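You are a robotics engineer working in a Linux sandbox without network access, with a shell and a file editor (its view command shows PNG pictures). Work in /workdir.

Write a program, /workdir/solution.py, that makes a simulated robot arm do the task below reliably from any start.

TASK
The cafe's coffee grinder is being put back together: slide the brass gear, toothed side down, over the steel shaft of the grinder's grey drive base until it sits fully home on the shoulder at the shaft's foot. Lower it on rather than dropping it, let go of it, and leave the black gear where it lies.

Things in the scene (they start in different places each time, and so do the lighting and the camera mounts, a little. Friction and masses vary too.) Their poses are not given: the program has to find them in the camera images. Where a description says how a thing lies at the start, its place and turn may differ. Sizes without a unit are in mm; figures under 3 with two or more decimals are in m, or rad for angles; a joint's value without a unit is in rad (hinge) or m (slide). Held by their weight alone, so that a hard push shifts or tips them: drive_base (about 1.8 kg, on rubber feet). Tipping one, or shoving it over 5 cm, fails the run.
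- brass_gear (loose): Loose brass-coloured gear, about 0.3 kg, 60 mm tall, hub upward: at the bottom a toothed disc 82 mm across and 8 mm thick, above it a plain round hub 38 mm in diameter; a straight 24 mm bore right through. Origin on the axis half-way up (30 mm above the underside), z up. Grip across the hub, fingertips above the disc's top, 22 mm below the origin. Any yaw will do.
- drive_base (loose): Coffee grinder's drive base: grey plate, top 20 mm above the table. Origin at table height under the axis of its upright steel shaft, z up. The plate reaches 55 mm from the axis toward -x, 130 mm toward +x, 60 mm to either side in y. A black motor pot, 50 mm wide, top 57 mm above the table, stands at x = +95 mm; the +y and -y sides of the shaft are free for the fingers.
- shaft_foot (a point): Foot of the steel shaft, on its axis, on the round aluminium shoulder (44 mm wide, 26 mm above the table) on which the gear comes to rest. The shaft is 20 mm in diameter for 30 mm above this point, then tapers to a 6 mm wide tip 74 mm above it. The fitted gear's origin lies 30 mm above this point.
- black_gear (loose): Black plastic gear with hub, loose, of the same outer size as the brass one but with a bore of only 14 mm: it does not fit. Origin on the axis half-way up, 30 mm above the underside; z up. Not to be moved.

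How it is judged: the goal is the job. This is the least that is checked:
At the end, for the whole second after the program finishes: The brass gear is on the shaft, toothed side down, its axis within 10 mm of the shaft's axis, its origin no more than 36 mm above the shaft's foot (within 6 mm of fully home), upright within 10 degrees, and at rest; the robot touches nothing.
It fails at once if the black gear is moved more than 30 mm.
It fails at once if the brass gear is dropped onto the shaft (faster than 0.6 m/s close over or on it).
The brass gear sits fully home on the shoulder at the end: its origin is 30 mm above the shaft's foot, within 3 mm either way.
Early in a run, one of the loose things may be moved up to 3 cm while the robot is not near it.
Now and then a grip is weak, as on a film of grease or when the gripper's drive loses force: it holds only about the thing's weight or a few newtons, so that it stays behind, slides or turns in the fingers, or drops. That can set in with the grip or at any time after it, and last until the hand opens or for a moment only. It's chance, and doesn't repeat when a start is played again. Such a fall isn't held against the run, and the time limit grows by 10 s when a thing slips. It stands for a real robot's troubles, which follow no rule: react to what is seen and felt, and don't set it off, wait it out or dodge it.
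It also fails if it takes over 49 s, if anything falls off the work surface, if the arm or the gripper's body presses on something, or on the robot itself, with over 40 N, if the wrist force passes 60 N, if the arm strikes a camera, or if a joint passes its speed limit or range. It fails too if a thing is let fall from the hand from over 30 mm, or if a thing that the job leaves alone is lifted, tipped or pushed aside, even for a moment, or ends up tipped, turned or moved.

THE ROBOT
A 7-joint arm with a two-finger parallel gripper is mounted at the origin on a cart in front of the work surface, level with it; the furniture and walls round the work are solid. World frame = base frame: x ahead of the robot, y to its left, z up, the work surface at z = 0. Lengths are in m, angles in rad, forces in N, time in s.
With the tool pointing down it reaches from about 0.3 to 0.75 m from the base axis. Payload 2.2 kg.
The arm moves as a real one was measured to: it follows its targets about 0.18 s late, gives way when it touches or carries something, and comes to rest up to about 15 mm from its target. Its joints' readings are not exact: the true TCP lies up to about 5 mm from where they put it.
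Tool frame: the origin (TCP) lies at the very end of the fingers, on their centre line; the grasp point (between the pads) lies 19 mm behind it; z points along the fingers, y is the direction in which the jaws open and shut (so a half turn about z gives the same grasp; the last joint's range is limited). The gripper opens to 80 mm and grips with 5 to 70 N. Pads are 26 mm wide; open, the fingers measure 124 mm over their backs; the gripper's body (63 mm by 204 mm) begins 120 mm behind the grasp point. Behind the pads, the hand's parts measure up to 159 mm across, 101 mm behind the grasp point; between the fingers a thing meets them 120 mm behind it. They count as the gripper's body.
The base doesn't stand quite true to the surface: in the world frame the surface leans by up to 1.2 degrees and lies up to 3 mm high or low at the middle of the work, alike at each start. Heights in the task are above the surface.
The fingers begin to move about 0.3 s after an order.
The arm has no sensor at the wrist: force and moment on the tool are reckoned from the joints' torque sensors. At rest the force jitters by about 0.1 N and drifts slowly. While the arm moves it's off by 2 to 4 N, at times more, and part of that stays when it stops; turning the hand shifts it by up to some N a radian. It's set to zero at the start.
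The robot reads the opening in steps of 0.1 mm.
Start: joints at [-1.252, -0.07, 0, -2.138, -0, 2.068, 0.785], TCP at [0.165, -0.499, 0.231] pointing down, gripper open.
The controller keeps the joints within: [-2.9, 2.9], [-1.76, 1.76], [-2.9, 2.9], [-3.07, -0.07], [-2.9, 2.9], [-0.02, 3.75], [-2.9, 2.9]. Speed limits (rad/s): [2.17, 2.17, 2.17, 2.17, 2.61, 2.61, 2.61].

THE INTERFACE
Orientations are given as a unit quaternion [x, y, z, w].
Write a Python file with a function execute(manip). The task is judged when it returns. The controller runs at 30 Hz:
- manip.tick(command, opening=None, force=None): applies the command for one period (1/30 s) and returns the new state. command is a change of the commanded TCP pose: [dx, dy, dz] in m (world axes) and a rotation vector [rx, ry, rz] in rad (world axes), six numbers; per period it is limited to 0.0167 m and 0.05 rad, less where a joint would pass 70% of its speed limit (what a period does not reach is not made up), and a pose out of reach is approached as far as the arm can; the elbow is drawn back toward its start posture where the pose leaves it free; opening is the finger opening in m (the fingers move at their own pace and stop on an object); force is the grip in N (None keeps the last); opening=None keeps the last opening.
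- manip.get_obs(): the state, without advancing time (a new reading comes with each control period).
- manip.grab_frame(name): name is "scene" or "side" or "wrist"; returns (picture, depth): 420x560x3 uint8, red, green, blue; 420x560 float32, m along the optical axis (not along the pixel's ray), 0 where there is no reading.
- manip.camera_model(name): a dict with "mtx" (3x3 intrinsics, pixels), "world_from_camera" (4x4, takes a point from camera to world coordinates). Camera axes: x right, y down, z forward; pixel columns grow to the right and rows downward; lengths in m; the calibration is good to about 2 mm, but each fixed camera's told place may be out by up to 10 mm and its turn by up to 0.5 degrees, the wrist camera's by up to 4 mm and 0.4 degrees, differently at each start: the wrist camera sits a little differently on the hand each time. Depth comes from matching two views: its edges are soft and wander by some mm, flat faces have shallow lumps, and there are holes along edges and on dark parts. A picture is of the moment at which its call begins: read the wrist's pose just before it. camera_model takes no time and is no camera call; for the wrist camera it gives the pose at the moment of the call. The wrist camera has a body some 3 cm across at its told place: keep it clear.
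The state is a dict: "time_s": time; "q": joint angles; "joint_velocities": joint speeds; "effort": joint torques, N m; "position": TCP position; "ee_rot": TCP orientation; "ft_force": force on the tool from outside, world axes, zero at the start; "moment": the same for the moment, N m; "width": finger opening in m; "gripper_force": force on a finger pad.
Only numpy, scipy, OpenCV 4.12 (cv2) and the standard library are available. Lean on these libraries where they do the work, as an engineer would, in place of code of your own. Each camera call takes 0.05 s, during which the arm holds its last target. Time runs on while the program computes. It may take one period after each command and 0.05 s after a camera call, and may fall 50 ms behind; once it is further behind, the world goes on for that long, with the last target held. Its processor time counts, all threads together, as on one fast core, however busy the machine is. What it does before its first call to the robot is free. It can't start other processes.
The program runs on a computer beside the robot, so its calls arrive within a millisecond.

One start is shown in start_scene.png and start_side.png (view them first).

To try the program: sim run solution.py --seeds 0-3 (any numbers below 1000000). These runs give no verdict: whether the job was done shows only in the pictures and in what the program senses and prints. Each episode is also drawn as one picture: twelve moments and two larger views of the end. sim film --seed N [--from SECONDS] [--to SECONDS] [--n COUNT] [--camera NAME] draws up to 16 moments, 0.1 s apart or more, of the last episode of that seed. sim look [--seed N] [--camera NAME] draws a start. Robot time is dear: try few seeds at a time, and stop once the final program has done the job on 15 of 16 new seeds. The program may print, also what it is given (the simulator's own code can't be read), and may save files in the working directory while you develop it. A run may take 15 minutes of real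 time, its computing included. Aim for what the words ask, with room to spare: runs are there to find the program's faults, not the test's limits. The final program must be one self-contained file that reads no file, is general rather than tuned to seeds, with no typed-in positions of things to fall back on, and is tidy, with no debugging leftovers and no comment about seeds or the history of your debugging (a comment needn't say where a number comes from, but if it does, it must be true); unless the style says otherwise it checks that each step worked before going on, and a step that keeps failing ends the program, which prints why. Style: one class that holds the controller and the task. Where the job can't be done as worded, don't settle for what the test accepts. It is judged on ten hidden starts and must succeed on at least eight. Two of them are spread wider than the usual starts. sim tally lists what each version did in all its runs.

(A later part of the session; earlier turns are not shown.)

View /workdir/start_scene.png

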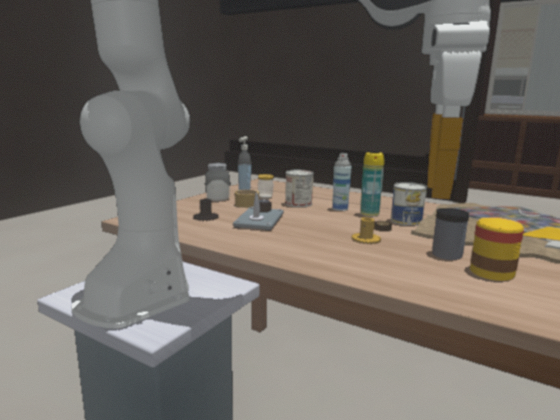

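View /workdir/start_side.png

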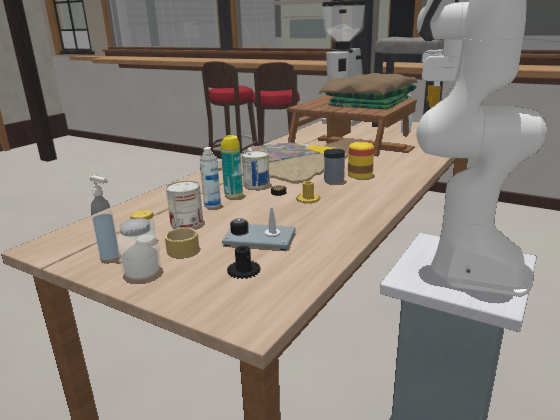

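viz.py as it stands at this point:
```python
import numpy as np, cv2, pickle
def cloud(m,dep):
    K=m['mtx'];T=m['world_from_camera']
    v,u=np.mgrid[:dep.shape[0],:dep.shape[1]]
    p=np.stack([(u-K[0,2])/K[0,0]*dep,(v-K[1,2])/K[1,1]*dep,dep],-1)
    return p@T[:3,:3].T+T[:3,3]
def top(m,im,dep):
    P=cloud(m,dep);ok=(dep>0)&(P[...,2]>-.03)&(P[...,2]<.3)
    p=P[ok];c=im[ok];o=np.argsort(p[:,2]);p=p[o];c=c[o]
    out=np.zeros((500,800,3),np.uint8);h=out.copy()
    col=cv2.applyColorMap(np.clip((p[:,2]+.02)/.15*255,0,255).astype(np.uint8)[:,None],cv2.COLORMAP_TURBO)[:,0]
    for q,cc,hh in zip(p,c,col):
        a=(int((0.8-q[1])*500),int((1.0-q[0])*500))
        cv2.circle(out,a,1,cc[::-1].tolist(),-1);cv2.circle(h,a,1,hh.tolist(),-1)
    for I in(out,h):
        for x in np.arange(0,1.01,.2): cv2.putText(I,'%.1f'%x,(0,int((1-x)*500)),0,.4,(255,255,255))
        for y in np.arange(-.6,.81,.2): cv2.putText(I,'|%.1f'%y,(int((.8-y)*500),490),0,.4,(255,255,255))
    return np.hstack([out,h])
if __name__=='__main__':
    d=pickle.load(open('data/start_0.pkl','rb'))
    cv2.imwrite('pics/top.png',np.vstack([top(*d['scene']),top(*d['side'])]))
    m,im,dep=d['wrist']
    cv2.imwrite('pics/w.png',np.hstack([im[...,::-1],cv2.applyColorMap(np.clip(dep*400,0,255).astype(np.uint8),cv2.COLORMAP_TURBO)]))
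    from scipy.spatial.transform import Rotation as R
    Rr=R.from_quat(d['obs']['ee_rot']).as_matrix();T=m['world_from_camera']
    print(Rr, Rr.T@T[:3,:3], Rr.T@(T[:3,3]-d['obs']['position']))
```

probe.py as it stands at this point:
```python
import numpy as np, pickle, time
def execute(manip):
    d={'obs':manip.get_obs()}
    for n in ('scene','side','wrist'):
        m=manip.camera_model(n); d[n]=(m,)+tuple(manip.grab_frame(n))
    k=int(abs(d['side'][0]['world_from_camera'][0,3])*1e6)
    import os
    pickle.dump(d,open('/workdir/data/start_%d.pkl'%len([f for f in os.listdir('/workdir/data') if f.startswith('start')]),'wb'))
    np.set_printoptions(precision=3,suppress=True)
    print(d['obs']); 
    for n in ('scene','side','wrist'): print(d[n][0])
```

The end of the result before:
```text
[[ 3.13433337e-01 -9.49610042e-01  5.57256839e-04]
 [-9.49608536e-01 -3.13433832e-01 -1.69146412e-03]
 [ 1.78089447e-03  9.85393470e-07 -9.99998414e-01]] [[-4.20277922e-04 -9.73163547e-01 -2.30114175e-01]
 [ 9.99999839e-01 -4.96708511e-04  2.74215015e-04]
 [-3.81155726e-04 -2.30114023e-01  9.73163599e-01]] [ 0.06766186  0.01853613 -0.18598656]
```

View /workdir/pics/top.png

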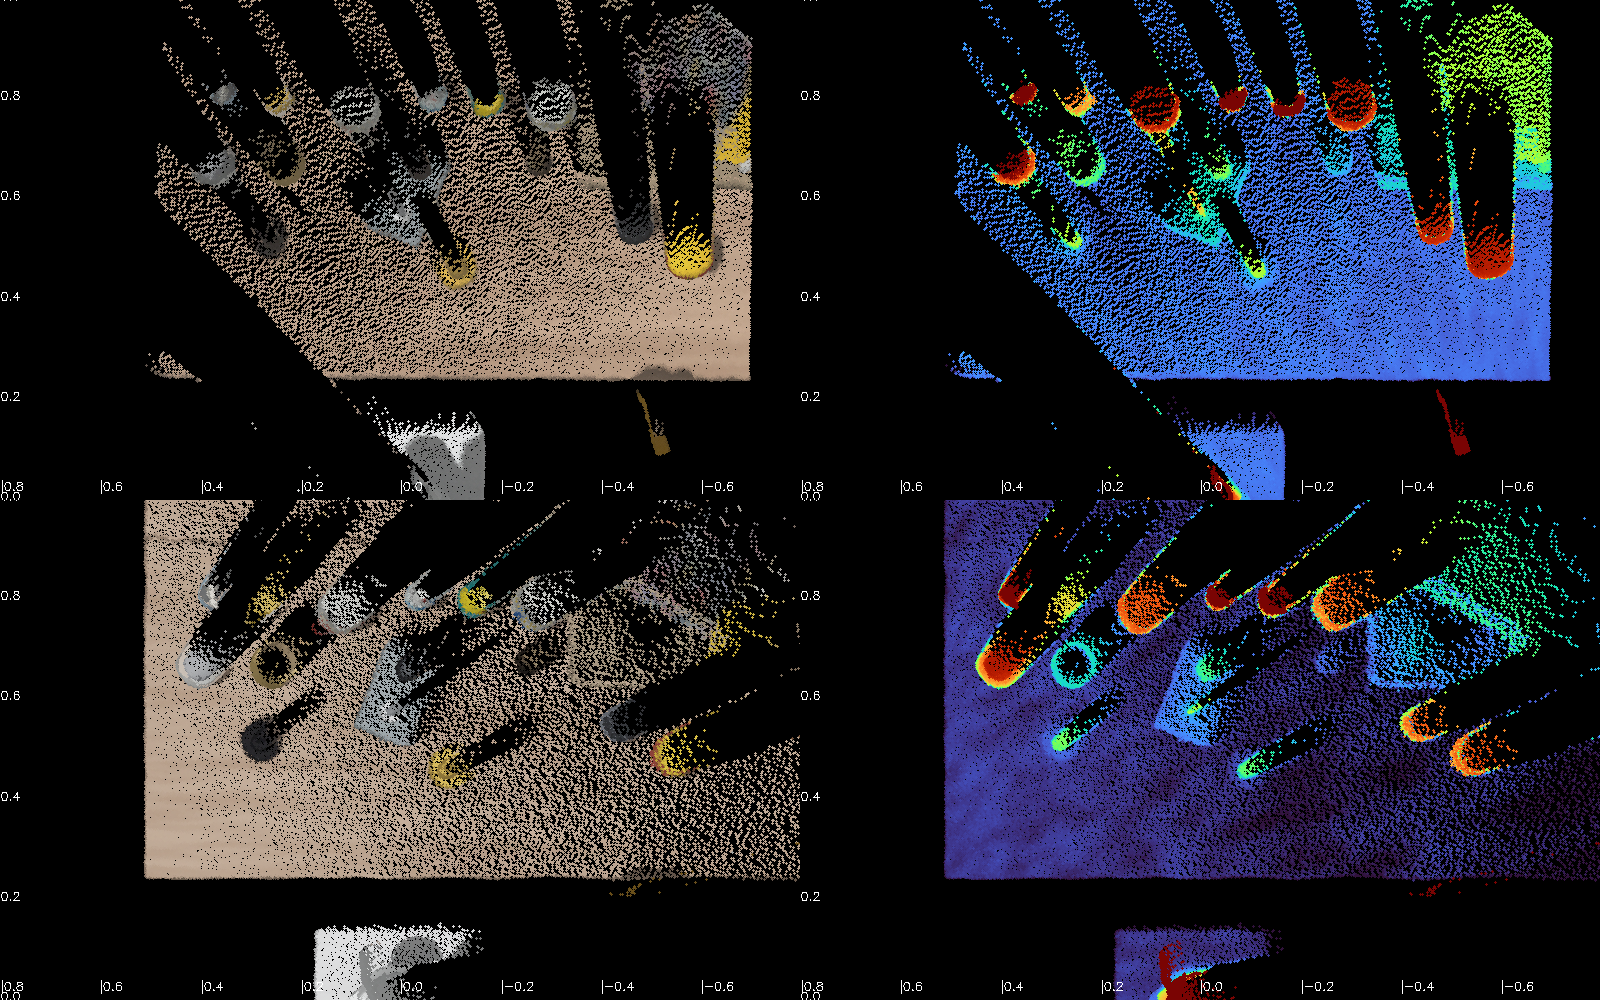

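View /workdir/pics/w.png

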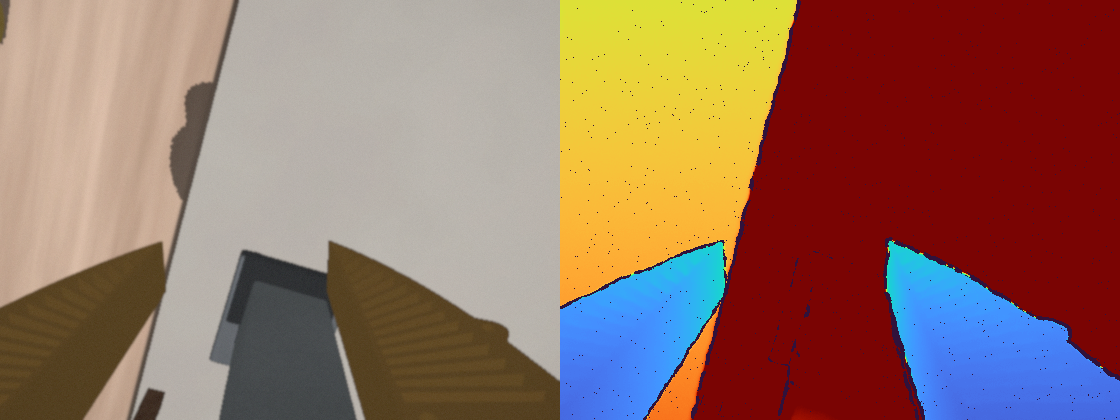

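```bash
cd /workdir; cat > probe2.py <<'E'
import numpy as np, pickle
from scipy.spatial.transform import Rotation as R
def down(yaw): return R.from_euler('z',yaw)*R.from_euler('x',np.pi)
def execute(manip):
    o=manip.get_obs(); S={'p':o['position'].copy(),'R':R.from_quat(o['ee_rot']),'o':o}
    log=[];fr=[]
    def tick(p,Rr,**k):
        S['o']=manip.tick(np.r_[p-S['p'],(Rr*S['R'].inv()).as_rotvec()],**k);S['p']=p.copy();S['R']=Rr
        log.append((S['o'],p.copy(),Rr.as_quat()))
    def move(p,yaw,T,hold=.7):
        p=np.array(p,float);p0=S['p'].copy();R0=S['R'];rv=(down(yaw)*R0.inv()).as_rotvec();n=int(T*30)
        for i in range(1,n+1):
            s=i/n;s=s*s*(3-2*s);tick(p0+s*(p-p0),R.from_rotvec(rv*s)*R0)
        for i in range(int(hold*30)):tick(S['p'],S['R'])
        o=S['o'];print(round(o['time_s'],2),p,'err',(o['position']-p)*1e3,np.degrees((R.from_quat(o['ee_rot'])*down(yaw).inv()).as_rotvec()),o['ft_force'],o['width'])
    def fix(p,yaw,T=1.5):
        for i in range(int(T*30)):
            o=S['o'];e=np.array(p)-o['position'];er=(down(yaw)*R.from_quat(o['ee_rot']).inv()).as_rotvec()
            tick(S['p']+.07*e,R.from_rotvec(.07*er)*S['R'])
            if i%5==4:print('   ',e*1e3,np.degrees(er),o['ft_force'])
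    def snap():
        m=manip.camera_model('wrist');fr.append((manip.get_obs(),m)+tuple(manip.grab_frame('wrist')))
    np.set_printoptions(precision=2,suppress=True)
    move([.42,0,.28],0,2.5);snap()
    move([.5,.02,.14],0,1.2);snap()
    move([.55,.02,.14],0,.8);snap()
    fix([.55,.02,.14],0);snap()
    move([.43,-.1,.14],0,1.2);snap()
    move([.45,-.1,.09],0,.8);snap()
    fix([.45,-.1,.09],0);snap()
    pickle.dump((log,fr),open('/workdir/data/p2.pkl','wb'))
E
sim run probe2.py --seeds 0; cat > v2.py <<'E'
from viz import *
log,fr=pickle.load(open('data/p2.pkl','rb'))
rows=[]
for o,m,im,dep in [fr[i] for i in(0,1,4,6)]:
    P=cloud(m,dep);h=cv2.applyColorMap(np.clip((P[...,2]+.02)/.13*255,0,255).astype(np.uint8),cv2.COLORMAP_TURBO);h[dep==0]=0
    rows.append(np.hstack([im[...,::-1],h]))
cv2.imwrite('pics/w.png',np.vstack(rows))
E
python3 v2.py
```

View /workdir/pics/w.png

```text
seed 0: ran (14.65 s)
  peaks (forces smoothed over 0.04 s; joint_speed as a share of its limit): {'wrist_N': 0.99, 'joint_speed': 0.26}
  printed:
    3.2 [0.42 0.   0.28] err [-4.28  0.87 -1.72] [ 0.38 -0.46  0.35] [-4.2  -2.57 -1.35] 0.080465
    5.15 [0.5  0.02 0.14] err [-6.13  1.93 -0.1 ] [0.77 0.18 0.5 ] [-5.93 -2.14 -0.98] 0.080465
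    6.7 [0.55 0.02 0.14] err [-3.68  2.47  0.02] [ 0.87 -0.64  0.56] [-4.95 -1.26 -1.27] 0.080465
        [ 3.73 -2.35 -0.03] [-0.83  0.62 -0.55] [-5.09 -1.15 -1.36]
        [ 3.51 -2.   -0.59] [-0.71  0.49 -0.41] [-5.2  -1.35 -1.33]
        [ 2.5  -1.4  -0.84] [-0.48  0.32 -0.27] [-5.19 -0.74 -1.27]
        [ 1.32 -0.9  -0.45] [-0.29  0.16 -0.14] [-4.89 -1.29 -1.27]
        [ 0.4  -0.52  0.06] [-0.16  0.05 -0.05] [-4.64 -1.08 -1.19]
        [-0.15 -0.29  0.3 ] [-0.09 -0.01 -0.  ] [-4.28 -0.91 -1.36]
        [-0.35 -0.16  0.24] [-0.05 -0.03  0.02] [-4.34 -1.04 -1.25]
        [-0.39 -0.08  0.18] [-0.02 -0.03  0.02] [-4.21 -0.74 -1.41]
        [-0.39 -0.01  0.19] [ 0.   -0.03  0.02] [-4.28 -0.88 -1.25]
    10.2 [ 0.43 -0.1   0.14] err [ 5.09  3.39 -1.15] [ 0.53  0.83 -1.52] [-4.54 -3.02 -0.2 ] 0.080465
    11.75 [ 0.45 -0.1   0.09] err [-4.05  2.69  0.26] [-0.13  0.43 -1.03] [-5.9  -2.04 -1.1 ] 0.080465
        [ 3.99 -2.64 -0.28] [ 0.14 -0.42  1.03] [-5.81 -1.87 -1.1 ]
        [ 3.39 -2.11 -0.48] [ 0.17 -0.29  0.9 ] [-5.92 -1.98 -1.39]
        [ 2.79 -1.06 -0.7 ] [ 0.2  -0.15  0.6 ] [-6.17 -1.69 -1.55]
        [ 2.41 -0.17 -0.86] [ 0.22 -0.05  0.31] [-6.15 -1.28 -1.38]
        [ 2.18  0.29 -0.95] [0.24 0.01 0.09] [-5.62 -1.24 -1.26]
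        [ 2.    0.45 -1.02] [ 0.25  0.04 -0.05] [-5.69 -1.11 -1.33]
        [ 1.57  0.6  -0.96] [ 0.26  0.04 -0.12] [-5.73 -1.22 -1.22]
        [ 1.04  0.79 -0.63] [ 0.26  0.01 -0.15] [-5.45 -1.3  -1.12]
        [ 0.59  0.95 -0.23] [ 0.26 -0.02 -0.15] [-5.62 -1.57 -1.04]
seed 0 drawn, picture: /workdir/pics/film_2_0.png
1 run
```

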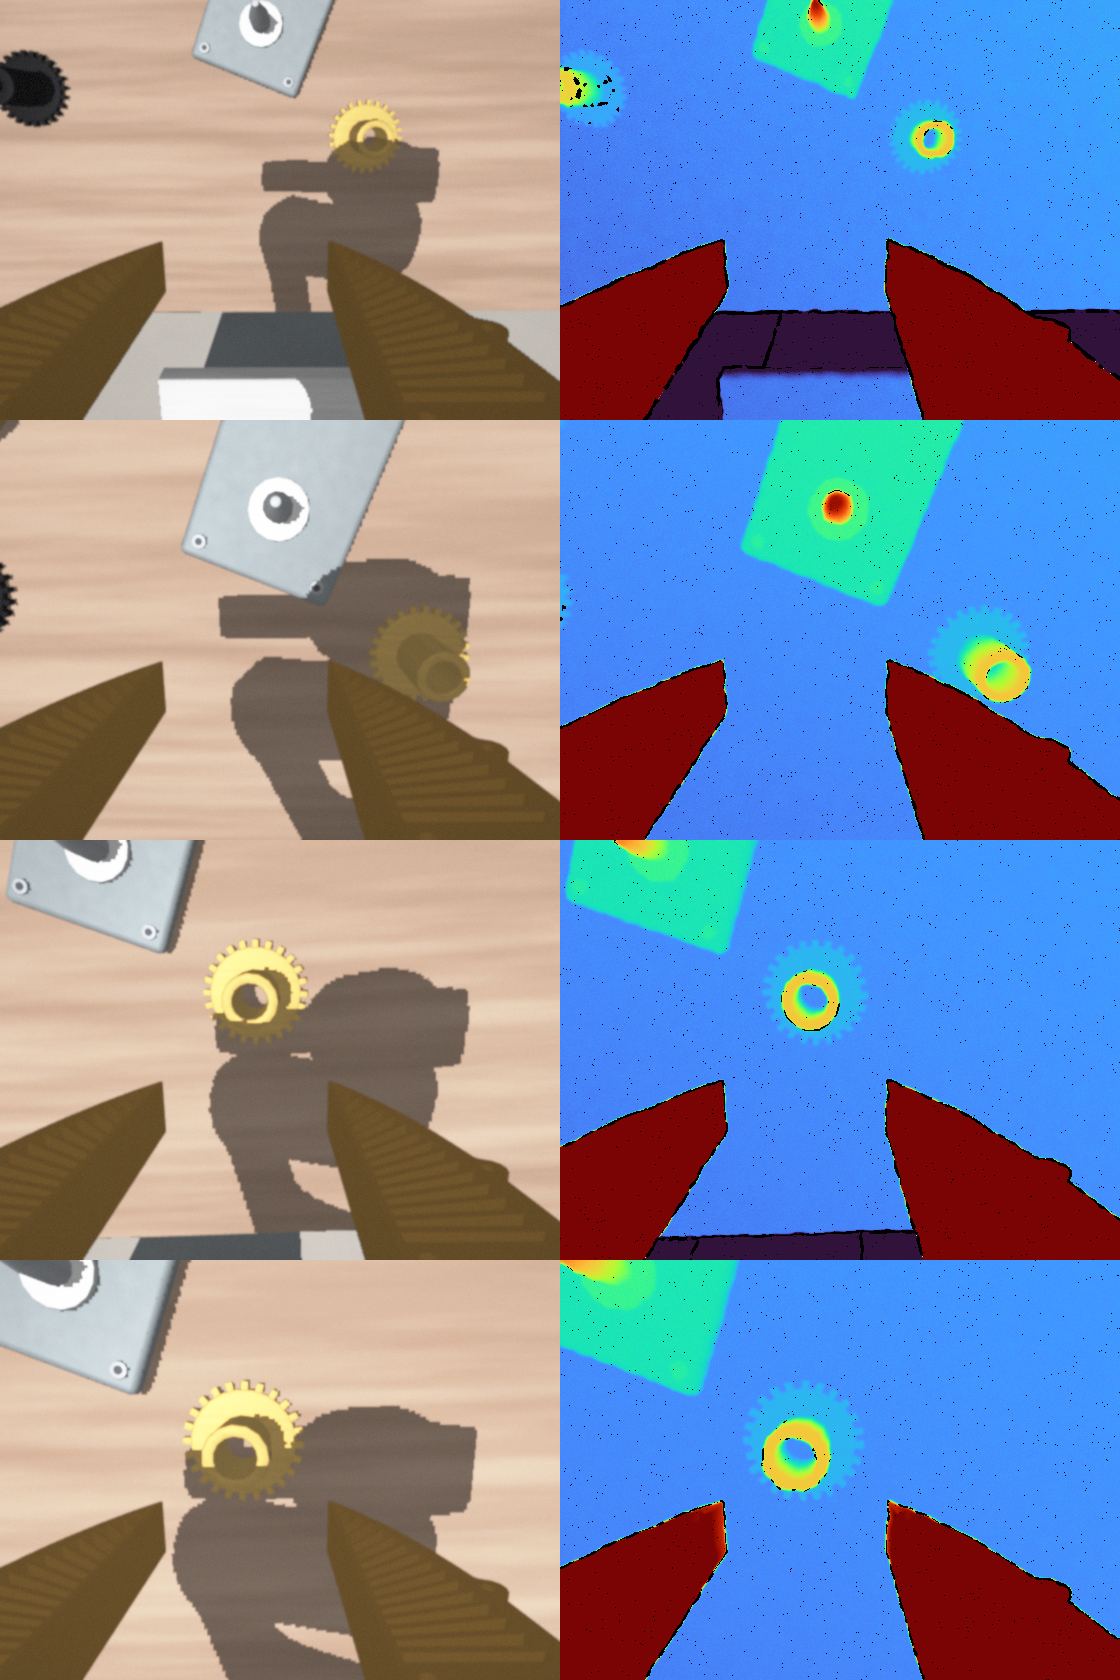

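```bash
cd /workdir; sed -i '/np.set_print/,$d' probe.py; sim run probe.py --seeds 1-7 | tail -2; cat > v3.py <<'E'
from viz import *
np.set_printoptions(precision=1,suppress=True)
log,fr=pickle.load(open('data/p2.pkl','rb'))
for o,m,im,dep in fr:
    P=cloud(m,dep)[dep>0]; t=P[(abs(P[:,2])<.012)&(P[:,0]>.27)]
    A=np.c_[t[:,:2],np.ones(len(t))];c=np.linalg.lstsq(A,t[:,2],rcond=None)[0]
    for b in(.004,.002):
        k=abs(A@c-t[:,2])<b;c=np.linalg.lstsq(A[k],t[k,2],rcond=None)[0]
    h=P[:,2]-P[:,:2]@c[:2]-c[2]
    print('plane',c*1e3,np.std((A@c-t[:,2])[k])*1e3)
    r=np.linalg.norm(P[:,:2]-[.57,.015],axis=1)
    k=(r<.035)&(h>.075)&(h<.11)
    if k.sum():
        s=P[k,:2].mean(0);r=np.linalg.norm(P[:,:2]-s,axis=1)
        print(' shaft',k.sum(),s*1e3,P[k&(h>h[k].max()-.008),:2].mean(0)*1e3,h[k].max()*1e3,'plate',np.median(h[(r>.03)&(r<.045)])*1e3)
        k=(r<.03)&(h>.022)&(h<.024)&(r>.016)
        q=P[k,:2];w=np.linalg.lstsq(np.c_[2*q,np.ones(len(q))],(q**2).sum(1),rcond=None)[0];print('  shoulder',w[:2]*1e3,np.sqrt(w[2]+w[:2]@w[:2])*1e3,k.sum())
    r=np.linalg.norm(P[:,:2]-[.45,-.1],axis=1);k=(r<.04)&(h>.055)&(h<.066)
    if k.sum():print(' gear',P[k,:2].mean(0)*1e3,np.median(h[k])*1e3)
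for i in range(0,len(log),5):
    o,p,q=log[i]
    if 2<o['time_s']<7 or 8.3<o['time_s']<12:print(round(o['time_s'],2),(o['position']-log[max(i-5,0)][1])*1e3,o['ft_force'])
ims=[]
for i in range(8):
    d=pickle.load(open(f'data/start_{i}.pkl','rb'));ims.append(np.hstack([d['scene'][1][130:300,130:560],d['side'][1][130:300,60:420]])[...,::-1])
cv2.imwrite('pics/w.png',np.hstack([np.vstack(ims[:4]),np.vstack(ims[4:])]))
E
python3 v3.py
```

View /workdir/pics/w.png

```text
  peaks (forces smoothed over 0.04 s; joint_speed as a share of its limit): {'wrist_N': 0.14, 'joint_speed': 0.0}
7 run
plane [  9.4 -11.2  -0.9] 0.8282398143307637
 shaft 212 [577.    3.9] [578.3   4. ] 101.04556611689937 plate 20.345757001373144
  shoulder [579.4   3.9] 23.050160914826286 156
 gear [ 467.1 -111.8] 59.02524277136047
plane [12.4 -7.  -2.3] 0.7151754304722387
 shaft 471 [580.1   5.9] [580.6   6.4] 102.32779499870824 plate 20.320585926023114
  shoulder [582.1   5.9] 22.43221990698127 222
 gear [ 470.5 -109.2] 59.171975646074095
plane [12.8 -7.2 -2.6] 0.718487532284917
 shaft 353 [583.4   5.1] [582.3   5.1] 102.25784068612394 plate 168.17844161796492
  shoulder [582.    4.3] 22.337697017572868 192
plane [12.7 -7.  -2.5] 0.7163629800361404
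 shaft 363 [583.7   4.8] [582.4   5. ] 101.27636663375468 plate 190.37965637380728
  shoulder [582.2   4.9] 22.373729190165704 212
plane [ 9.4 -7.7 -1.6] 0.7203520191650332
 gear [473.2 -96.7] 59.523134683639626
plane [ 9.6 -5.9 -1.7] 0.6844502264372988
 gear [473.2 -96.1] 59.53797305435478
plane [ 9.5 -6.  -1.6] 0.6846470833027878
 gear [473.2 -96.2] 59.60681530031317
2.03 [-2.4 -6.  -4. ] [-4.3 -0.3 -1.9]
2.2 [-6.  -6.8 -1.5] [-5.1 -0.5 -1.2]
2.37 [-7.1 -6.3 -0.5] [-5.3 -1.9 -1.9]
2.53 [-6.5 -4.4 -1.3] [-5.1 -2.  -0.9]
2.7 [-4.7 -0.6 -2.3] [-4.4 -2.1 -1.3]
2.87 [-3.9  1.  -2.3] [-4.9 -2.7 -1.1]
3.03 [-4.   0.8 -2. ] [-4.4 -2.5 -1.3]
3.2 [-4.3  0.9 -1.7] [-4.2 -2.6 -1.3]
3.42 [-4.6  1.2 -1.9] [-4.3 -2.5 -1. ]
3.58 [-6.   1.3  1.3] [-5.6 -1.9  0. ]
3.75 [-5.6  1.1  6.3] [-5.8 -1.5 -0.9]
3.92 [-4.8  0.9  7.8] [-5.4 -1.6  0. ]
4.08 [-5.6  0.5  6.1] [-5.2 -1.1 -0.1]
4.25 [-8.6  0.3  2.9] [-3.8 -1.8 -0.2]
4.42 [-10.7   0.6   0.9] [-5.5 -1.6 -2.1]
4.58 [-9.9  1.2 -0.6] [-4.9 -2.1 -0.7]
4.75 [-7.6  1.6 -1.4] [-5.7 -2.3 -0.4]
4.92 [-6.3  1.8 -0.3] [-5.6 -2.  -0.7]
5.08 [-6.1  1.9 -0.1] [-5.8 -2.1 -0.9]
5.3 [-6.1  2.  -0.1] [-5.9 -2.1 -1. ]
5.47 [-6.5  1.8  0.9] [-6.4 -2.1 -0.9]
5.63 [-8.5  1.8  2.9] [-6.5 -1.9 -1. ]
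5.8 [-8.8  1.9  3.5] [-5.8 -1.6 -1. ]
5.97 [-8.1  2.1  2.2] [-4.9 -2.4 -0.6]
6.13 [-6.5  2.3  0.5] [-5.1 -1.4 -1.5]
6.3 [-4.1  2.4 -0.4] [-4.9 -1.4 -1.4]
6.47 [-3.8  2.5 -0.1] [-5.  -1.3 -1.1]
6.63 [-3.7  2.5  0. ] [-5.  -1.3 -1.1]
6.85 [-3.7  2.4 -0. ] [-4.9 -1.2 -1.3]
8.4 [-3.8  3.   0.2] [-4.3 -0.9 -1.3]
8.57 [-1.5  3.   0. ] [-4. -0. -1.]
8.73 [ 7.9  5.3 -1.9] [-2.9 -0.2 -0.7]
8.9 [11.9  5.7 -4.5] [-4.  -0.6 -1.1]
9.07 [13.1  3.1 -3.6] [-5.4 -2.5 -0.5]
9.23 [12.5  1.2 -2. ] [-5.1 -1.7  0. ]
9.4 [10.7  1.4 -1.3] [-4.6 -1.7 -0.8]
9.57 [ 8.6  2.7 -1. ] [-5.  -2.4 -0.9]
9.73 [ 5.7  3.3 -0.7] [-4.6 -2.6 -0.7]
9.9 [ 5.1  3.5 -1. ] [-4.5 -2.8 -0.4]
10.07 [ 5.1  3.5 -1.2] [-4.6 -3.1 -0.2]
10.28 [ 5.1  3.3 -1.1] [-4.3 -2.9 -0.3]
10.45 [ 5.1  3.2 -1.1] [-4.5 -2.8 -0.1]
10.62 [2.9 3.4 3.8] [-5.  -2.6  0.8]
10.78 [0.2 3.4 8. ] [-5.5 -2.1  1.3]
10.95 [-1.6  3.1  7.2] [-4.9 -1.5 -0.3]
11.12 [-3.8  3.   3.6] [-5.5 -2.2 -1.4]
11.28 [-4.3  2.9  0.3] [-5.8 -2.2 -1.4]
11.45 [-4.1  2.8  0.2] [-6.  -2.  -1.1]
11.62 [-4.1  2.7  0.3] [-6.  -2.  -1.2]
11.83 [-4.1  2.7  0.3] [-5.9 -1.9 -1.2]
```

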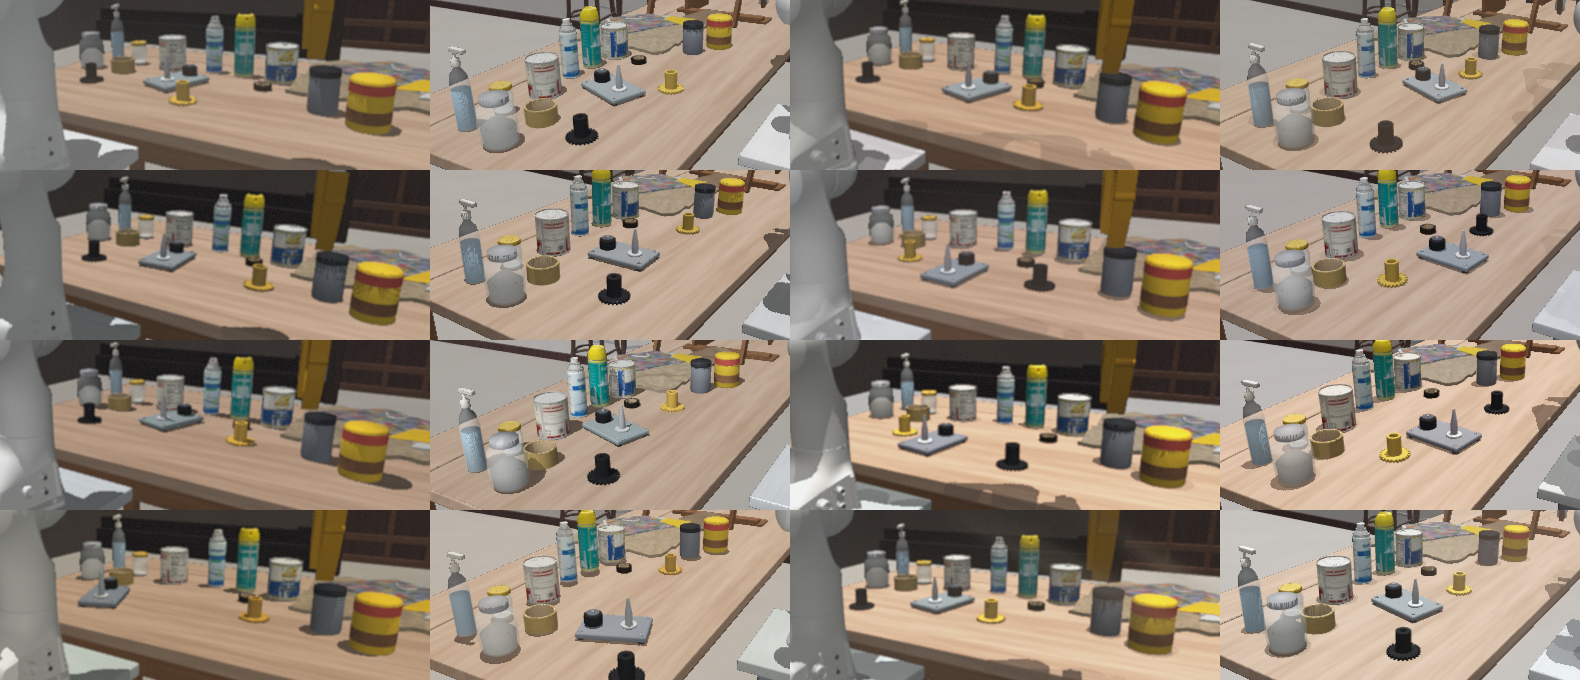

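```bash
cd /workdir; cat > solution.py <<'E'
"""Fit the brass gear over the steel shaft of the coffee grinder's drive base.

The fixed cameras tell roughly where gear and base are. The wrist camera measures
both closely, and also the gear in the hand, so that its own mounting error cancels
when the bore is lined up with the shaft. Lengths are in m, forces in N.
"""
from collections import deque
from types import SimpleNamespace

import cv2
import numpy as np
from scipy.optimize import least_squares
from scipy.spatial.transform import Rotation

RATE = 30
LAG_TICKS = 6
TIME_LIMIT = 49.0
SLIP_ALLOWANCE = 10.0
UP = np.array([0.0, 0.0, 1.0])

# The gear's pose is given by the centre of its underside ("foot") and its axis.
GEAR_HEIGHT = 0.060
DISC_RADIUS, DISC_HEIGHT = 0.041, 0.008
HUB_RADIUS, BORE_RADIUS = 0.019, 0.012
GEAR_OUTLINE = np.array([(BORE_RADIUS, 0), (DISC_RADIUS, 0), (DISC_RADIUS, DISC_HEIGHT),
                         (HUB_RADIUS, DISC_HEIGHT), (HUB_RADIUS, GEAR_HEIGHT),
                         (BORE_RADIUS, GEAR_HEIGHT), (BORE_RADIUS, 0)])

PLATE_SIZE = np.array([0.120, 0.185])
PLATE_HEIGHT, SHOULDER_HEIGHT, TIP_HEIGHT = 0.020, 0.026, 0.100

OPENING = 0.066
GRIP_FORCE = 50.0
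GRIP_HEIGHT = 0.017       # fingertips above the gear's underside
CARRY_HEIGHT = 0.125      # gear's underside above the table
VIEW_HEIGHT = 0.150       # fingertips above the table for a close look
TRANSIT_HEIGHT = 0.240
CONTACT_FORCE = 12.0

# Boxes round the open hand, in the tool frame: centre (x, y), half size (x, y), and
# how far behind the fingertips each begins. Fingers, their mounts, body, camera.
HAND_BOXES = [((0, 0), (0.016, 0.055), 0.0), ((0, 0), (0.030, 0.080), 0.090),
              ((0, 0), (0.032, 0.102), 0.139), ((0.068, 0.018), (0.020, 0.020), 0.165)]


def unit(vector):
    return vector / np.linalg.norm(vector)


def angle_between(a, b):
    return np.arccos(np.clip(a @ b, -1, 1))


def axial(points, origin, axis):
    """Distance of points from an axis, and their place along it."""
    along = (points - origin) @ axis
    return np.linalg.norm(points - origin - along[..., None] * axis, axis=-1), along


def tool_rotation(yaw, up=UP):
    """Tool orientation with the fingers pointing against `up` and tool x toward `yaw`."""
    y = unit(np.cross(-up, [np.cos(yaw), np.sin(yaw), 0.0]))
    return Rotation.from_matrix(np.column_stack([np.cross(y, -up), y, -up]))


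class GearFitter:
    """Arm controller, perception and task sequence. RuntimeError ends the task."""

    def __init__(self, manip):
        self.manip = manip
        self.state = manip.get_obs()
        # `goal` is where the TCP should be; `command` also holds the servo's correction.
        self.goal, self.goal_rot = self.position, self.rotation
        self.command, self.command_rot = self.position, self.rotation
        self.trim = np.zeros(6)
        self.past_goals = deque([(self.goal, self.goal_rot)], maxlen=LAG_TICKS)
        self.deadline = TIME_LIMIT
        self.table = None         # plane z = a x + b y + c, as the wrist camera sees it
        self.table_colour = None
        self.clutter = None       # points above the table, from the fixed cameras
        self.shaft = None         # the shaft's foot
        self.yaw = 0.0            # of the hand over the shaft
        self.gear_spot = None     # where the gear was last known to be
        self.free_spot = None     # bare table to put the gear down on
        self.held = None          # the gear's pose in the tool frame

    # ---------------------------------------------------------------- motion

    @property
    def position(self):
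        return np.array(self.state["position"])

    @property
    def rotation(self):
        return Rotation.from_quat(self.state["ee_rot"])

    @property
    def force(self):
        return np.array(self.state["ft_force"])

    @property
    def up(self):
        return unit(np.array([-self.table[0], -self.table[1], 1.0]))

    def report(self, text):
        print(f"{self.state['time_s']:5.1f} s  {text}")

    def above(self, point, height):
        """The point at `height` over the table, straight above `point`."""
        return np.array([point[0], point[1], self.table @ [point[0], point[1], 1.0] + height])

    def pose_error(self, goal, goal_rot):
        return np.r_[goal - self.position, (goal_rot * self.rotation.inv()).as_rotvec()]

    def step(self, gain=0.0, **gripper):
        """One control period. `gain` integrates the tracking error against sag and friction."""
        if self.state["time_s"] > self.deadline - 0.5:
            raise RuntimeError("out of time")
        self.past_goals.append((self.goal, self.goal_rot))
        limit = np.repeat([0.025, 0.07], 3)
        self.trim = np.clip(self.trim + gain * self.pose_error(*self.past_goals[0]), -limit, limit)
        command = self.goal + self.trim[:3]
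        command_rot = Rotation.from_rotvec(self.trim[3:]) * self.goal_rot
        change = np.r_[command - self.command, (command_rot * self.command_rot.inv()).as_rotvec()]
        self.command, self.command_rot = command, command_rot
        self.state = self.manip.tick(change, **gripper)

    def wait(self, seconds):
        for _ in range(round(seconds * RATE)):
            self.step()

    def move(self, goal, goal_rot=None, speed=0.3, gain=0.0, stop=None):
        """Smooth straight move at a mean `speed`. Returns False if `stop` cut it short."""
        start, start_rot = self.goal, self.goal_rot
        turn = np.zeros(3) if goal_rot is None else (goal_rot * start_rot.inv()).as_rotvec()
        distance = np.linalg.norm(goal - start)
        seconds = max(distance / speed, np.sqrt(6 * distance / 1.0), np.linalg.norm(turn) / 0.8, 0.2)
        for s in np.linspace(0, 1, int(seconds * RATE) + 2)[1:]:
            s = s * s * (3 - 2 * s)
            self.goal = start + s * (goal - start)
            self.goal_rot = Rotation.from_rotvec(s * turn) * start_rot
            self.step(gain)
            if stop is not None and stop():
                return False
        return True

    def settle(self, tolerance=0.0015, timeout=1.5):
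        """Servo until the TCP rests at its goal. Returns whether it got there."""
        self.wait(LAG_TICKS / RATE)
        for _ in range(round(timeout * RATE)):
            error = self.pose_error(self.goal, self.goal_rot)
            if np.linalg.norm(error[:3]) < tolerance and np.linalg.norm(error[3:]) < 8 * tolerance:
                return True
            self.step(0.08)
        return False

    def lower(self, goal, speed, limit=CONTACT_FORCE):
        """Descend with only the sideways error servoed. Returns False on meeting resistance."""
        baseline = self.force
        reached = self.move(goal, speed=speed, gain=np.array([0.06, 0.06, 0, 0.04, 0.04, 0.04]),
                            stop=lambda: np.linalg.norm(self.force - baseline) > limit)
        if not reached:
            self.goal = np.r_[self.goal[:2], self.position[2]]
        return reached

    def rise(self, height):
        """Go straight up until the fingertips are at least `height` over the table."""
        goal = self.above(self.goal, height)
        if goal[2] > self.goal[2]:
            self.move(goal, speed=0.15, gain=np.array([0.05, 0.05, 0, 0, 0, 0]))

    def set_fingers(self, opening):
        """Order the fingers to an opening and wait until they have stopped."""
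        self.step(opening=opening, force=GRIP_FORCE)
        self.wait(0.35)
        widths = deque(maxlen=4)
        for _ in range(2 * RATE):
            self.step()
            widths.append(self.state["width"])
            if len(widths) == widths.maxlen and np.ptp(widths) < 0.0003:
                break

    def hub_in_fingers(self):
        return abs(self.state["width"] - 2 * HUB_RADIUS) < 0.006

    # ------------------------------------------------------------ perception

    def look(self, camera="wrist"):
        """Take a picture. Returns its points with their heights and colour classes."""
        self.state = self.manip.get_obs()
        model = self.manip.camera_model(camera)
        picture, depth = self.manip.grab_frame(camera)
        stride = 2 if camera == "wrist" else 1
        rows, cols = np.mgrid[:depth.shape[0]:stride, :depth.shape[1]:stride]
        colour, depth = picture[::stride, ::stride] + np.float32(1), depth[::stride, ::stride]
        mtx, pose = np.array(model["mtx"]), np.array(model["world_from_camera"])
        rays = np.dstack([(cols - mtx[0, 2]) / mtx[0, 0], (rows - mtx[1, 2]) / mtx[1, 1],
                          np.ones(depth.shape)])
        points = (rays * depth[..., None]) @ pose[:3, :3].T + pose[:3, 3]
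        reach = np.hypot(points[..., 0], points[..., 1])
        valid = (depth > 0) & (reach > 0.25) & (reach < 0.9) & (points[..., 2] > -0.04)
        valid &= ~self.on_fingers(points)

        table = self.fit_table(points[valid][::7])
        if table is None:
            if self.table is None:
                raise RuntimeError(f"the {camera} camera does not see the table")
            table = self.table
        height = points[..., 2] - points[..., :2] @ table[:2] - table[2]
        bare = colour[valid & (abs(height) < 0.004)][::7]
        if len(bare) > 100:
            self.table_colour = np.median(bare, axis=0)
        if camera == "wrist" or self.table is None:
            self.table = table

        # Colours are taken relative to the wooden table, which cancels the light's tint.
        red, green, blue = np.moveaxis(colour / self.table_colour, -1, 0)
        lit = valid & (green > 0.25)
        return SimpleNamespace(
            points=points, height=height, valid=valid, position=self.position, rotation=self.rotation,
            brass=lit & (blue < 0.85 * green) & (abs(red / green - 1) < 0.3),
            grey=lit & (blue > 1.2 * red))

    def on_fingers(self, points):
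        """Which points lie on the robot's own fingers."""
        x, y, z = np.moveaxis((points - self.position) @ self.rotation.as_matrix(), -1, 0)
        return (z < 0.006) & (abs(x) < 0.028) & (abs(y) > self.state["width"] / 2 - 0.005) & (abs(y) < 0.11)

    @staticmethod
    def fit_table(points):
        """Plane z = a x + b y + c through the lowest broad surface, or None."""
        points = points[points[:, 2] < 0.04]
        if len(points) < 200:
            return None
        design = np.c_[points[:, :2], np.ones(len(points))]
        plane = np.array([0, 0, np.percentile(points[:, 2], 25)])
        for band in (0.010, 0.008, 0.006, 0.004, 0.003):
            near = abs(design @ plane - points[:, 2]) < band
            plane = np.linalg.lstsq(design[near], points[near, 2], rcond=None)[0]
        return plane if near.sum() > 150 and np.hypot(*plane[:2]) < 0.05 else None

    @staticmethod
    def blobs(mask, least):
        """Masks of the connected regions of at least `least` pixels."""
        count, labels, stats, _ = cv2.connectedComponentsWithStats(mask.astype(np.uint8))
        return [labels == i for i in range(1, count) if stats[i, cv2.CC_STAT_AREA] >= least]

    def survey(self):
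        """Likely places of the gear and of the base from the fixed cameras, best first."""
        gears, bases, clutter = [], [], []
        for camera in ("side", "scene"):
            view = self.look(camera)
            raised = view.valid & (view.height > 0.012) & (view.height < 0.3)
            points, heights = view.points[raised], view.height[raised]
            clutter.append(points[heights > 0.11])
            for blob in self.blobs(view.brass & (view.height > 0.02) & (view.height < 0.08), 20):
                xy = view.points[blob][:, :2]
                centre = np.median(xy, axis=0)
                spread = np.percentile(np.linalg.norm(xy - centre, axis=1), 70)
                top = heights[np.linalg.norm(points[:, :2] - centre, axis=1) < 0.035].max(initial=0)
                gears.append((abs(spread - 0.015) + abs(top - GEAR_HEIGHT) + 0.3 / len(xy), centre))
            for blob in self.blobs(view.grey & (abs(view.height - PLATE_HEIGHT) < 0.010), 100):
                centre, size, _ = cv2.minAreaRect(view.points[blob][:, :2].astype(np.float32))
                bases.append((abs(np.sort(size) - PLATE_SIZE).sum(), np.array(centre)))
        self.clutter = np.vstack(clutter)
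        return self.shortlist(gears, 0.04), self.shortlist(bases, 0.15)

    @staticmethod
    def shortlist(candidates, worst):
        """The best distinct places within reach out of (misfit, place) pairs."""
        places = []
        for misfit, place in sorted(candidates, key=lambda candidate: candidate[0]):
            if (misfit < worst and np.linalg.norm(place) < 0.78
                    and all(np.linalg.norm(place - other) > 0.06 for other in places)):
                places.append(place)
        return places[:3]

    def find_shaft(self, view):
        """Foot of the shaft: under a slim tip of the right height that stands on the plate."""
        points, heights = view.points[view.valid], view.height[view.valid]
        for blob in self.blobs(view.valid & ~view.brass & (abs(view.height - 0.095) < 0.020), 6):
            top = view.height[blob].max()
            tip = view.points[blob & (view.height > top - 0.008)].mean(axis=0)
            radius, _ = axial(points, tip, self.up)
            ring = heights[(radius > 0.028) & (radius < 0.048)]
            if (abs(top - TIP_HEIGHT) < 0.012 and len(ring) > 80
                    and np.mean(abs(ring - PLATE_HEIGHT) < 0.004) > 0.6):
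                return self.above(tip - (top - SHOULDER_HEIGHT) * self.up, SHOULDER_HEIGHT)
        return None

    @staticmethod
    def fit_gear(points, foot, axis):
        """Fit the gear's shape to points, from a first guess of its pose."""
        points = points[::len(points) // 350 + 1]
        corners, edges = GEAR_OUTLINE[:-1], np.diff(GEAR_OUTLINE, axis=0)
        across = np.linalg.svd(axis[None])[2][1:]

        def pose(x):
            turned = unit(axis + x[3:] @ across / GEAR_HEIGHT)
            return foot + x[:3] + (axis - turned) * GEAR_HEIGHT / 2, turned

        def distances(x):
            offsets = np.column_stack(axial(points, *pose(x)))[:, None] - corners
            share = np.clip((offsets * edges).sum(axis=2) / (edges ** 2).sum(axis=1), 0, 1)
            return np.linalg.norm(offsets - share[..., None] * edges, axis=2).min(axis=1)

        x = np.zeros(5)
        for scale in (0.004, 0.001):
            x = least_squares(distances, x, loss="cauchy", f_scale=scale, x_scale=0.005,
                              ftol=1e-3, max_nfev=15).x
        foot, axis = pose(x)
        return SimpleNamespace(foot=foot, axis=axis, match=np.mean(distances(x) < 0.002))

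    def gear_points(self, view, mask):
        """Brass points in a mask, less those smeared across a step in depth."""
        smear = cv2.morphologyEx(view.height.astype(np.float32), cv2.MORPH_GRADIENT, np.ones((3, 3)))
        return view.points[mask & view.brass & (view.height > 0.004) & (smear < 0.012)]

    def find_gear(self, view, near):
        """Pose of the gear, however it lies, or None. Brass things nearest `near` come first."""
        blobs = self.blobs(view.brass & (view.height > 0.005) & (view.height < 0.18), 120)
        centres = [view.points[blob].mean(axis=0) for blob in blobs]
        for centre in sorted(centres, key=lambda c: np.linalg.norm(c[:2] - near[:2]))[:2]:
            points = self.gear_points(view, np.linalg.norm(view.points - centre, axis=2) < 0.07)
            if len(points) < 100:
                continue
            top = points[points[:, 2] > np.percentile(points[:, 2], 98) - 0.008].mean(axis=0)
            best = self.fit_gear(points, top - GEAR_HEIGHT * self.up, self.up)
            if best.match < 0.8:
                for tilt in (0.5, 1.95):
                    for heading in np.arange(6) * np.pi / 3:
                        axis = Rotation.from_euler("yz", [tilt, heading]).apply(UP)
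                        gear = self.fit_gear(points[::3], centre - 0.02 * axis - 0.008 * UP, axis)
                        best = max(best, gear, key=lambda fit: fit.match)
                best = self.fit_gear(points, best.foot, best.axis)
            if best.match > 0.7:
                return best
        return None

    def gear_in_hand(self, view):
        """The gear's pose in the tool frame, or None if it is not between the fingers."""
        foot, axis = view.position + view.rotation.apply(self.held.foot), view.rotation.apply(self.held.axis)
        radius, along = axial(view.points, foot, axis)
        points = self.gear_points(view, (radius < 0.055) & (along > -0.05) & (along < 0.075))
        if len(points) < 100 or not self.hub_in_fingers():
            return None
        top = np.percentile(axial(points, foot, axis)[1], 95)
        gear = self.fit_gear(points, foot + (top - GEAR_HEIGHT) * axis, axis)
        if gear.match < 0.6:
            return None
        to_tool = view.rotation.inv()
        return SimpleNamespace(foot=to_tool.apply(gear.foot - view.position),
                               axis=to_tool.apply(gear.axis), match=gear.match)

    def choose_yaw(self, view, tips, axis, preferred):
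        """The yaw nearest `preferred` at which the open hand comes down clear of other things."""
        points = np.vstack([view.points[view.valid & (view.height > 0.012)][::3], self.clutter])
        radius, _ = axial(points, tips, axis)
        points = points[(radius > DISC_RADIUS + 0.004) & (radius < 0.16)] - tips
        radial = np.arctan2(tips[1], tips[0])

        def cost(yaw):
            local = points @ tool_rotation(yaw, axis).as_matrix()
            gaps = np.full(len(local), 0.02)
            for centre, half, behind in HAND_BOXES:
                outside = np.c_[abs(local[:, :2] - centre) - half, local[:, 2] + behind]
                gaps = np.minimum(gaps, np.linalg.norm(outside.clip(min=0), axis=1))
            gap = np.sort(np.r_[gaps, [0.02] * 4])[3]
            return abs(yaw - preferred) - 200 * gap

        return min((yaw for yaw in preferred + np.radians(np.arange(-150, 151, 15))
                    if abs(yaw - radial) < 1.6), key=cost)

    # ------------------------------------------------------------------ task

    def view_pose(self, target, yaw, height, back=0.055):
        """TCP position, `back` short of a target, from which the wrist camera looks down on it."""
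        return self.above(target[:2] - back * np.array([np.cos(yaw), np.sin(yaw)]), height)

    def look_at(self, target, height=VIEW_HEIGHT, back=0.055):
        self.move(self.view_pose(target, self.yaw, height, back), tool_rotation(self.yaw, self.up))
        self.wait(0.3)
        return self.look()

    def locate_shaft(self, places):
        self.step(opening=OPENING, force=GRIP_FORCE)
        for place in places:
            self.yaw = 0.5 * np.arctan2(place[1], place[0])
            for back in (0.10, 0.05):
                view = self.look_at(place, TRANSIT_HEIGHT, back)
                self.shaft = self.find_shaft(view)
                if self.shaft is not None:
                    self.yaw = self.choose_yaw(view, self.shaft + GRIP_HEIGHT * self.up, self.up, self.yaw)
                    self.report(f"shaft at {self.shaft.round(3)}")
                    return
        raise RuntimeError("cannot find the drive base's shaft")

    def locate_gear(self, places):
        """Look for the gear at each place, first closely and then from higher up."""
        for place in places:
            for height in (VIEW_HEIGHT, 0.30):
                view = self.look_at(place, height)
                gear = self.find_gear(view, place)
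                if gear is not None and np.linalg.norm(gear.foot[:2] - place[:2]) > 0.05:
                    view = self.look_at(gear.foot)
                    gear = self.find_gear(view, gear.foot)
                if gear is not None:
                    self.gear_spot = gear.foot
                    self.report(f"gear at {gear.foot.round(3)}, "
                                f"tilted {np.degrees(angle_between(gear.axis, self.up)):.0f} deg")
                    return gear, view
        return None, None

    def is_home(self, gear):
        gap = gear.foot[2] - self.above(gear.foot, SHOULDER_HEIGHT)[2]
        return (np.linalg.norm(gear.foot[:2] - self.shaft[:2]) < 0.010 and abs(gap) < 0.0025
                and angle_between(gear.axis, self.up) < 0.1)

    def grasp(self, gear, view):
        """Close the fingers across the hub. Returns whether they hold it."""
        tilt = angle_between(gear.axis, self.up)
        if tilt > 0.7:
            raise RuntimeError("the gear has fallen over")
        axis = self.up if tilt < 0.08 else gear.axis
        if self.free_spot is None:
            self.free_spot = gear.foot
        yaw = self.choose_yaw(view, gear.foot + GRIP_HEIGHT * axis, axis, self.yaw)
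        for _ in range(3):
            top = gear.foot + GEAR_HEIGHT * gear.axis
            if abs(yaw - self.yaw) > 0.1 or tilt > 0.08:
                self.move(top + 0.07 * axis, tool_rotation(yaw, axis))
            self.move(top + 0.025 * axis, tool_rotation(yaw, axis), speed=0.15)
            self.settle(0.003)
            gear = self.find_gear(self.look(), gear.foot)
            if gear is None:
                return False
            if np.linalg.norm(gear.foot + GEAR_HEIGHT * gear.axis - top) < 0.006:
                break
        self.gear_spot = gear.foot
        tips = gear.foot + GEAR_HEIGHT * gear.axis - (GEAR_HEIGHT - GRIP_HEIGHT) * axis
        if not self.lower(tips, speed=0.08):
            self.report("the fingers met something on the way down")
            return False
        self.settle(0.002, timeout=0.8)
        self.set_fingers(0.0)
        self.held = SimpleNamespace(foot=GRIP_HEIGHT * UP, axis=-UP)
        self.held = self.gear_in_hand(self.look())
        return self.held is not None

    def grip_holds(self, view):
        """Update the gear's pose in the hand. Returns whether it has stayed put."""
        before, self.held = self.held, self.gear_in_hand(view)
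        if (self.held is not None and np.linalg.norm(self.held.foot - before.foot) < 0.004
                and angle_between(self.held.axis, -UP) < 0.12):
            return True
        self.report("the gear has slipped")
        self.deadline = TIME_LIMIT + SLIP_ALLOWANCE
        self.held = self.held or before
        return False

    def tips_for(self, foot):
        """TCP position that brings the held gear's underside to `foot`."""
        return foot - tool_rotation(self.yaw, self.up).apply(self.held.foot)

    def carry(self, goal, goal_rot=None, speed=0.2):
        """Move with the gear, and stop at once if it leaves the fingers or strikes something."""
        baseline = self.force
        self.move(goal, goal_rot, speed, stop=lambda: (
            not self.hub_in_fingers() or np.linalg.norm(self.force - baseline) > 1.5 * CONTACT_FORCE))

    def bring_over_shaft(self):
        """Lift the gear and line it up over the shaft's tip. Returns False if it slips."""
        self.carry(self.goal + 0.02 * self.goal_rot.apply(-UP), speed=0.06)
        self.wait(0.2)
        if not self.grip_holds(self.look()):
            return False
        height = CARRY_HEIGHT + self.held.foot[2]
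        upright = tool_rotation(self.yaw, self.up)
        for goal, goal_rot in ((self.above(self.goal, height), None),
                               (self.view_pose(self.shaft, self.yaw, height, back=0.09), upright)):
            self.carry(goal, goal_rot)
            self.wait(0.2)
            view = self.look()
            if not self.grip_holds(view):
                return False
        for back in (0.075, 0.11, None):
            shaft = self.find_shaft(view)
            if shaft is not None or back is None:
                break
            view = self.look_at(self.shaft, height + 0.03, back)
        if shaft is None:
            self.put_down()
            raise RuntimeError("lost sight of the shaft")
        self.shaft = shaft
        self.carry(self.tips_for(shaft + (CARRY_HEIGHT - SHOULDER_HEIGHT) * self.up), speed=0.15)
        self.settle(0.002)
        return self.grip_holds(self.look())

    def slide_on(self):
        """Lower the gear down the shaft. Returns whether it got to the shoulder."""
        if self.lower(self.tips_for(self.shaft + 0.015 * self.up), speed=0.06):
            self.lower(self.tips_for(self.shaft - 0.004 * self.up), speed=0.03)
        self.wait(0.3)
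        self.held = self.gear_in_hand(self.look()) or self.held
        foot = self.position + self.rotation.apply(self.held.foot)
        self.gear_spot = foot
        gap = foot[2] - self.above(foot, SHOULDER_HEIGHT)[2]
        self.report(f"gear lowered to {gap * 1000:.1f} mm over the shoulder")
        return gap < 0.008 or not self.hub_in_fingers()

    def put_down(self):
        """Set the gear, if still in the hand, on the table where it came from."""
        self.gear_spot = self.position
        if not self.hub_in_fingers():
            return
        if np.linalg.norm(self.goal[:2] - self.free_spot[:2]) > 0.02:
            height = CARRY_HEIGHT + max(self.held.foot[2], GRIP_HEIGHT)
            self.rise(height)
            self.carry(self.above(self.free_spot, height), tool_rotation(self.yaw, self.up))
        self.gear_spot = self.position
        if self.hub_in_fingers():
            self.wait(0.2)
            self.lower(self.above(self.goal, GRIP_HEIGHT - 0.002), speed=0.07, limit=8.0)
            self.wait(0.2)

    def let_go(self):
        self.set_fingers(OPENING)
        if self.state["width"] < OPENING - 0.008:
            raise RuntimeError("the fingers do not open")
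        self.rise(VIEW_HEIGHT)

    def run(self):
        gear_places, base_places = self.survey()
        self.locate_shaft(base_places)
        for attempt in range(5):
            gear, view = self.locate_gear(gear_places)
            if gear is None:
                raise RuntimeError("cannot find the brass gear")
            if self.is_home(gear):
                self.report("the gear is home on the shoulder")
                return
            if attempt == 4:
                break
            if self.grasp(gear, view) and not (self.bring_over_shaft() and self.slide_on()):
                self.put_down()
            self.let_go()
            gear_places = [self.gear_spot, self.shaft]
        raise RuntimeError("the gear is not home after four attempts")


def execute(manip):
    fitter = GearFitter(manip)
    try:
        fitter.run()
    except RuntimeError as error:
        fitter.report(f"stopped: {error}")
E
cat > off.py <<'E'
import pickle,numpy as np,time,glob
from solution import *
np.set_printoptions(precision=4,suppress=True)
class M:
    def __init__(s,d):s.d=d
    def get_obs(s):return s.d['obs']
    def camera_model(s,n):return s.d[n][0]
    def grab_frame(s,n):return s.d[n][1:]
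if __name__=='__main__':
  for f in sorted(glob.glob('data/start_*.pkl')):
    g=GearFitter(M(pickle.load(open(f,'rb'))));g.shortlist=lambda c,w:[(round(float(a),3),b.round(2).tolist()) for a,b in sorted(c,key=lambda c:c[0])[:4]]
    t=time.time();a,b=g.survey();print(f,round(time.time()-t,2),'\n ',a,'\n ',b)
  for o,m,im,dep in pickle.load(open('data/p2.pkl','rb'))[1]:
    g=GearFitter(M({'obs':o,'wrist':(m,im,dep)}));t=time.time();v=g.look();t1=time.time();print(g.find_shaft(v),g.find_gear(v,np.array([.47,-.1])),round(t1-t,3),round(time.time()-t1,3))
E
python3 off.py
```

```text
data/start_0.pkl 0.09 
  [(0.003, [0.46, -0.09]), (0.007, [0.45, -0.12]), (0.034, [0.64, 0.21]), (0.035, [0.64, 0.28])] 
  [(0.024, [0.61, 0.0]), (0.139, [0.65, 0.0]), (0.142, [0.77, -0.3]), (0.174, [0.77, -0.25])]
data/start_1.pkl 0.08 
  [(0.004, [0.53, -0.28]), (0.005, [0.52, -0.29]), (0.028, [0.65, 0.24]), (0.032, [0.66, 0.29])] 
  [(0.024, [0.58, 0.02]), (0.04, [0.59, 0.03]), (0.158, [0.77, -0.29]), (0.162, [0.77, -0.27])]
data/start_2.pkl 0.07 
  [(0.003, [0.55, -0.25]), (0.007, [0.57, -0.23]), (0.023, [0.68, 0.3]), (0.029, [0.66, 0.25])] 
  [(0.026, [0.64, 0.02]), (0.045, [0.64, 0.02]), (0.064, [0.81, -0.28]), (0.145, [0.78, -0.26])]
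data/start_3.pkl 0.07 
  [(0.002, [0.54, -0.28]), (0.003, [0.54, -0.28]), (0.031, [0.65, 0.27]), (0.032, [0.65, 0.23])] 
  [(0.021, [0.48, 0.17]), (0.026, [0.49, 0.19]), (0.136, [0.78, -0.29]), (0.165, [0.56, -0.45])]
data/start_4.pkl 0.08 
  [(0.004, [0.52, -0.24]), (0.007, [0.5, -0.25]), (0.028, [0.66, 0.24]), (0.03, [0.67, 0.28])] 
  [(0.03, [0.57, -0.09]), (0.032, [0.56, -0.07]), (0.15, [0.78, -0.28]), (0.154, [0.77, -0.29])]
data/start_5.pkl 0.07 
  [(0.002, [0.54, 0.18]), (0.034, [0.66, 0.29]), (0.05, [0.79, 0.25]), (0.079, [0.46, -0.57])] 
  [(0.015, [0.48, -0.03]), (0.022, [0.48, -0.03]), (0.155, [0.77, -0.29]), (0.175, [0.77, -0.25])]
data/start_6.pkl 0.06 
  [(0.003, [0.53, 0.19]), (0.008, [0.52, 0.18]), (0.029, [0.68, 0.23]), (0.034, [0.68, 0.27])] 
  [(0.016, [0.47, 0.03]), (0.033, [0.48, 0.04]), (0.16, [0.77, -0.3]), (0.169, [0.82, -0.15])]
data/start_7.pkl 0.07 
  [(0.004, [0.5, -0.16]), (0.005, [0.51, -0.14]), (0.03, [0.67, 0.3]), (0.034, [0.67, 0.25])] 
  [(0.024, [0.58, 0.05]), (0.031, [0.58, 0.04]), (0.152, [0.76, -0.3]), (0.182, [0.8, -0.15])]
[0.5792 0.0034 0.0304] namespace(foot=array([ 0.4668, -0.1114,  0.0043]), axis=array([-0.0142, -0.0001,  0.9999]), match=np.float64(0.8410852713178295)) 0.01 0.027
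[0.5814 0.006  0.0308] namespace(foot=array([ 0.4695, -0.1106,  0.0042]), axis=array([-0.0063,  0.0103,  0.9999]), match=np.float64(0.9680851063829787)) 0.009 0.243
[0.5834 0.0046 0.0308] namespace(foot=array([ 0.6434,  0.2141, -0.0026]), axis=array([ 0.7562, -0.0545,  0.652 ]), match=np.float64(0.7136150234741784)) 0.007 0.359
[0.5836 0.0044 0.0309] namespace(foot=array([0.6296, 0.1941, 0.0192]), axis=array([ 0.9913, -0.1044, -0.0798]), match=np.float64(0.828125)) 0.008 0.303
None namespace(foot=array([ 0.473 , -0.0977,  0.0034]), axis=array([-0.013 ,  0.0075,  0.9999]), match=np.float64(0.9136212624584718)) 0.007 0.016
None namespace(foot=array([ 0.4749, -0.0965,  0.0032]), axis=array([-0.0124,  0.0095,  0.9999]), match=np.float64(0.9631901840490797)) 0.007 0.016
None namespace(foot=array([ 0.4753, -0.097 ,  0.0032]), axis=array([-0.0115,  0.0065,  0.9999]), match=np.float64(0.968944099378882)) 0.007 0.013
```

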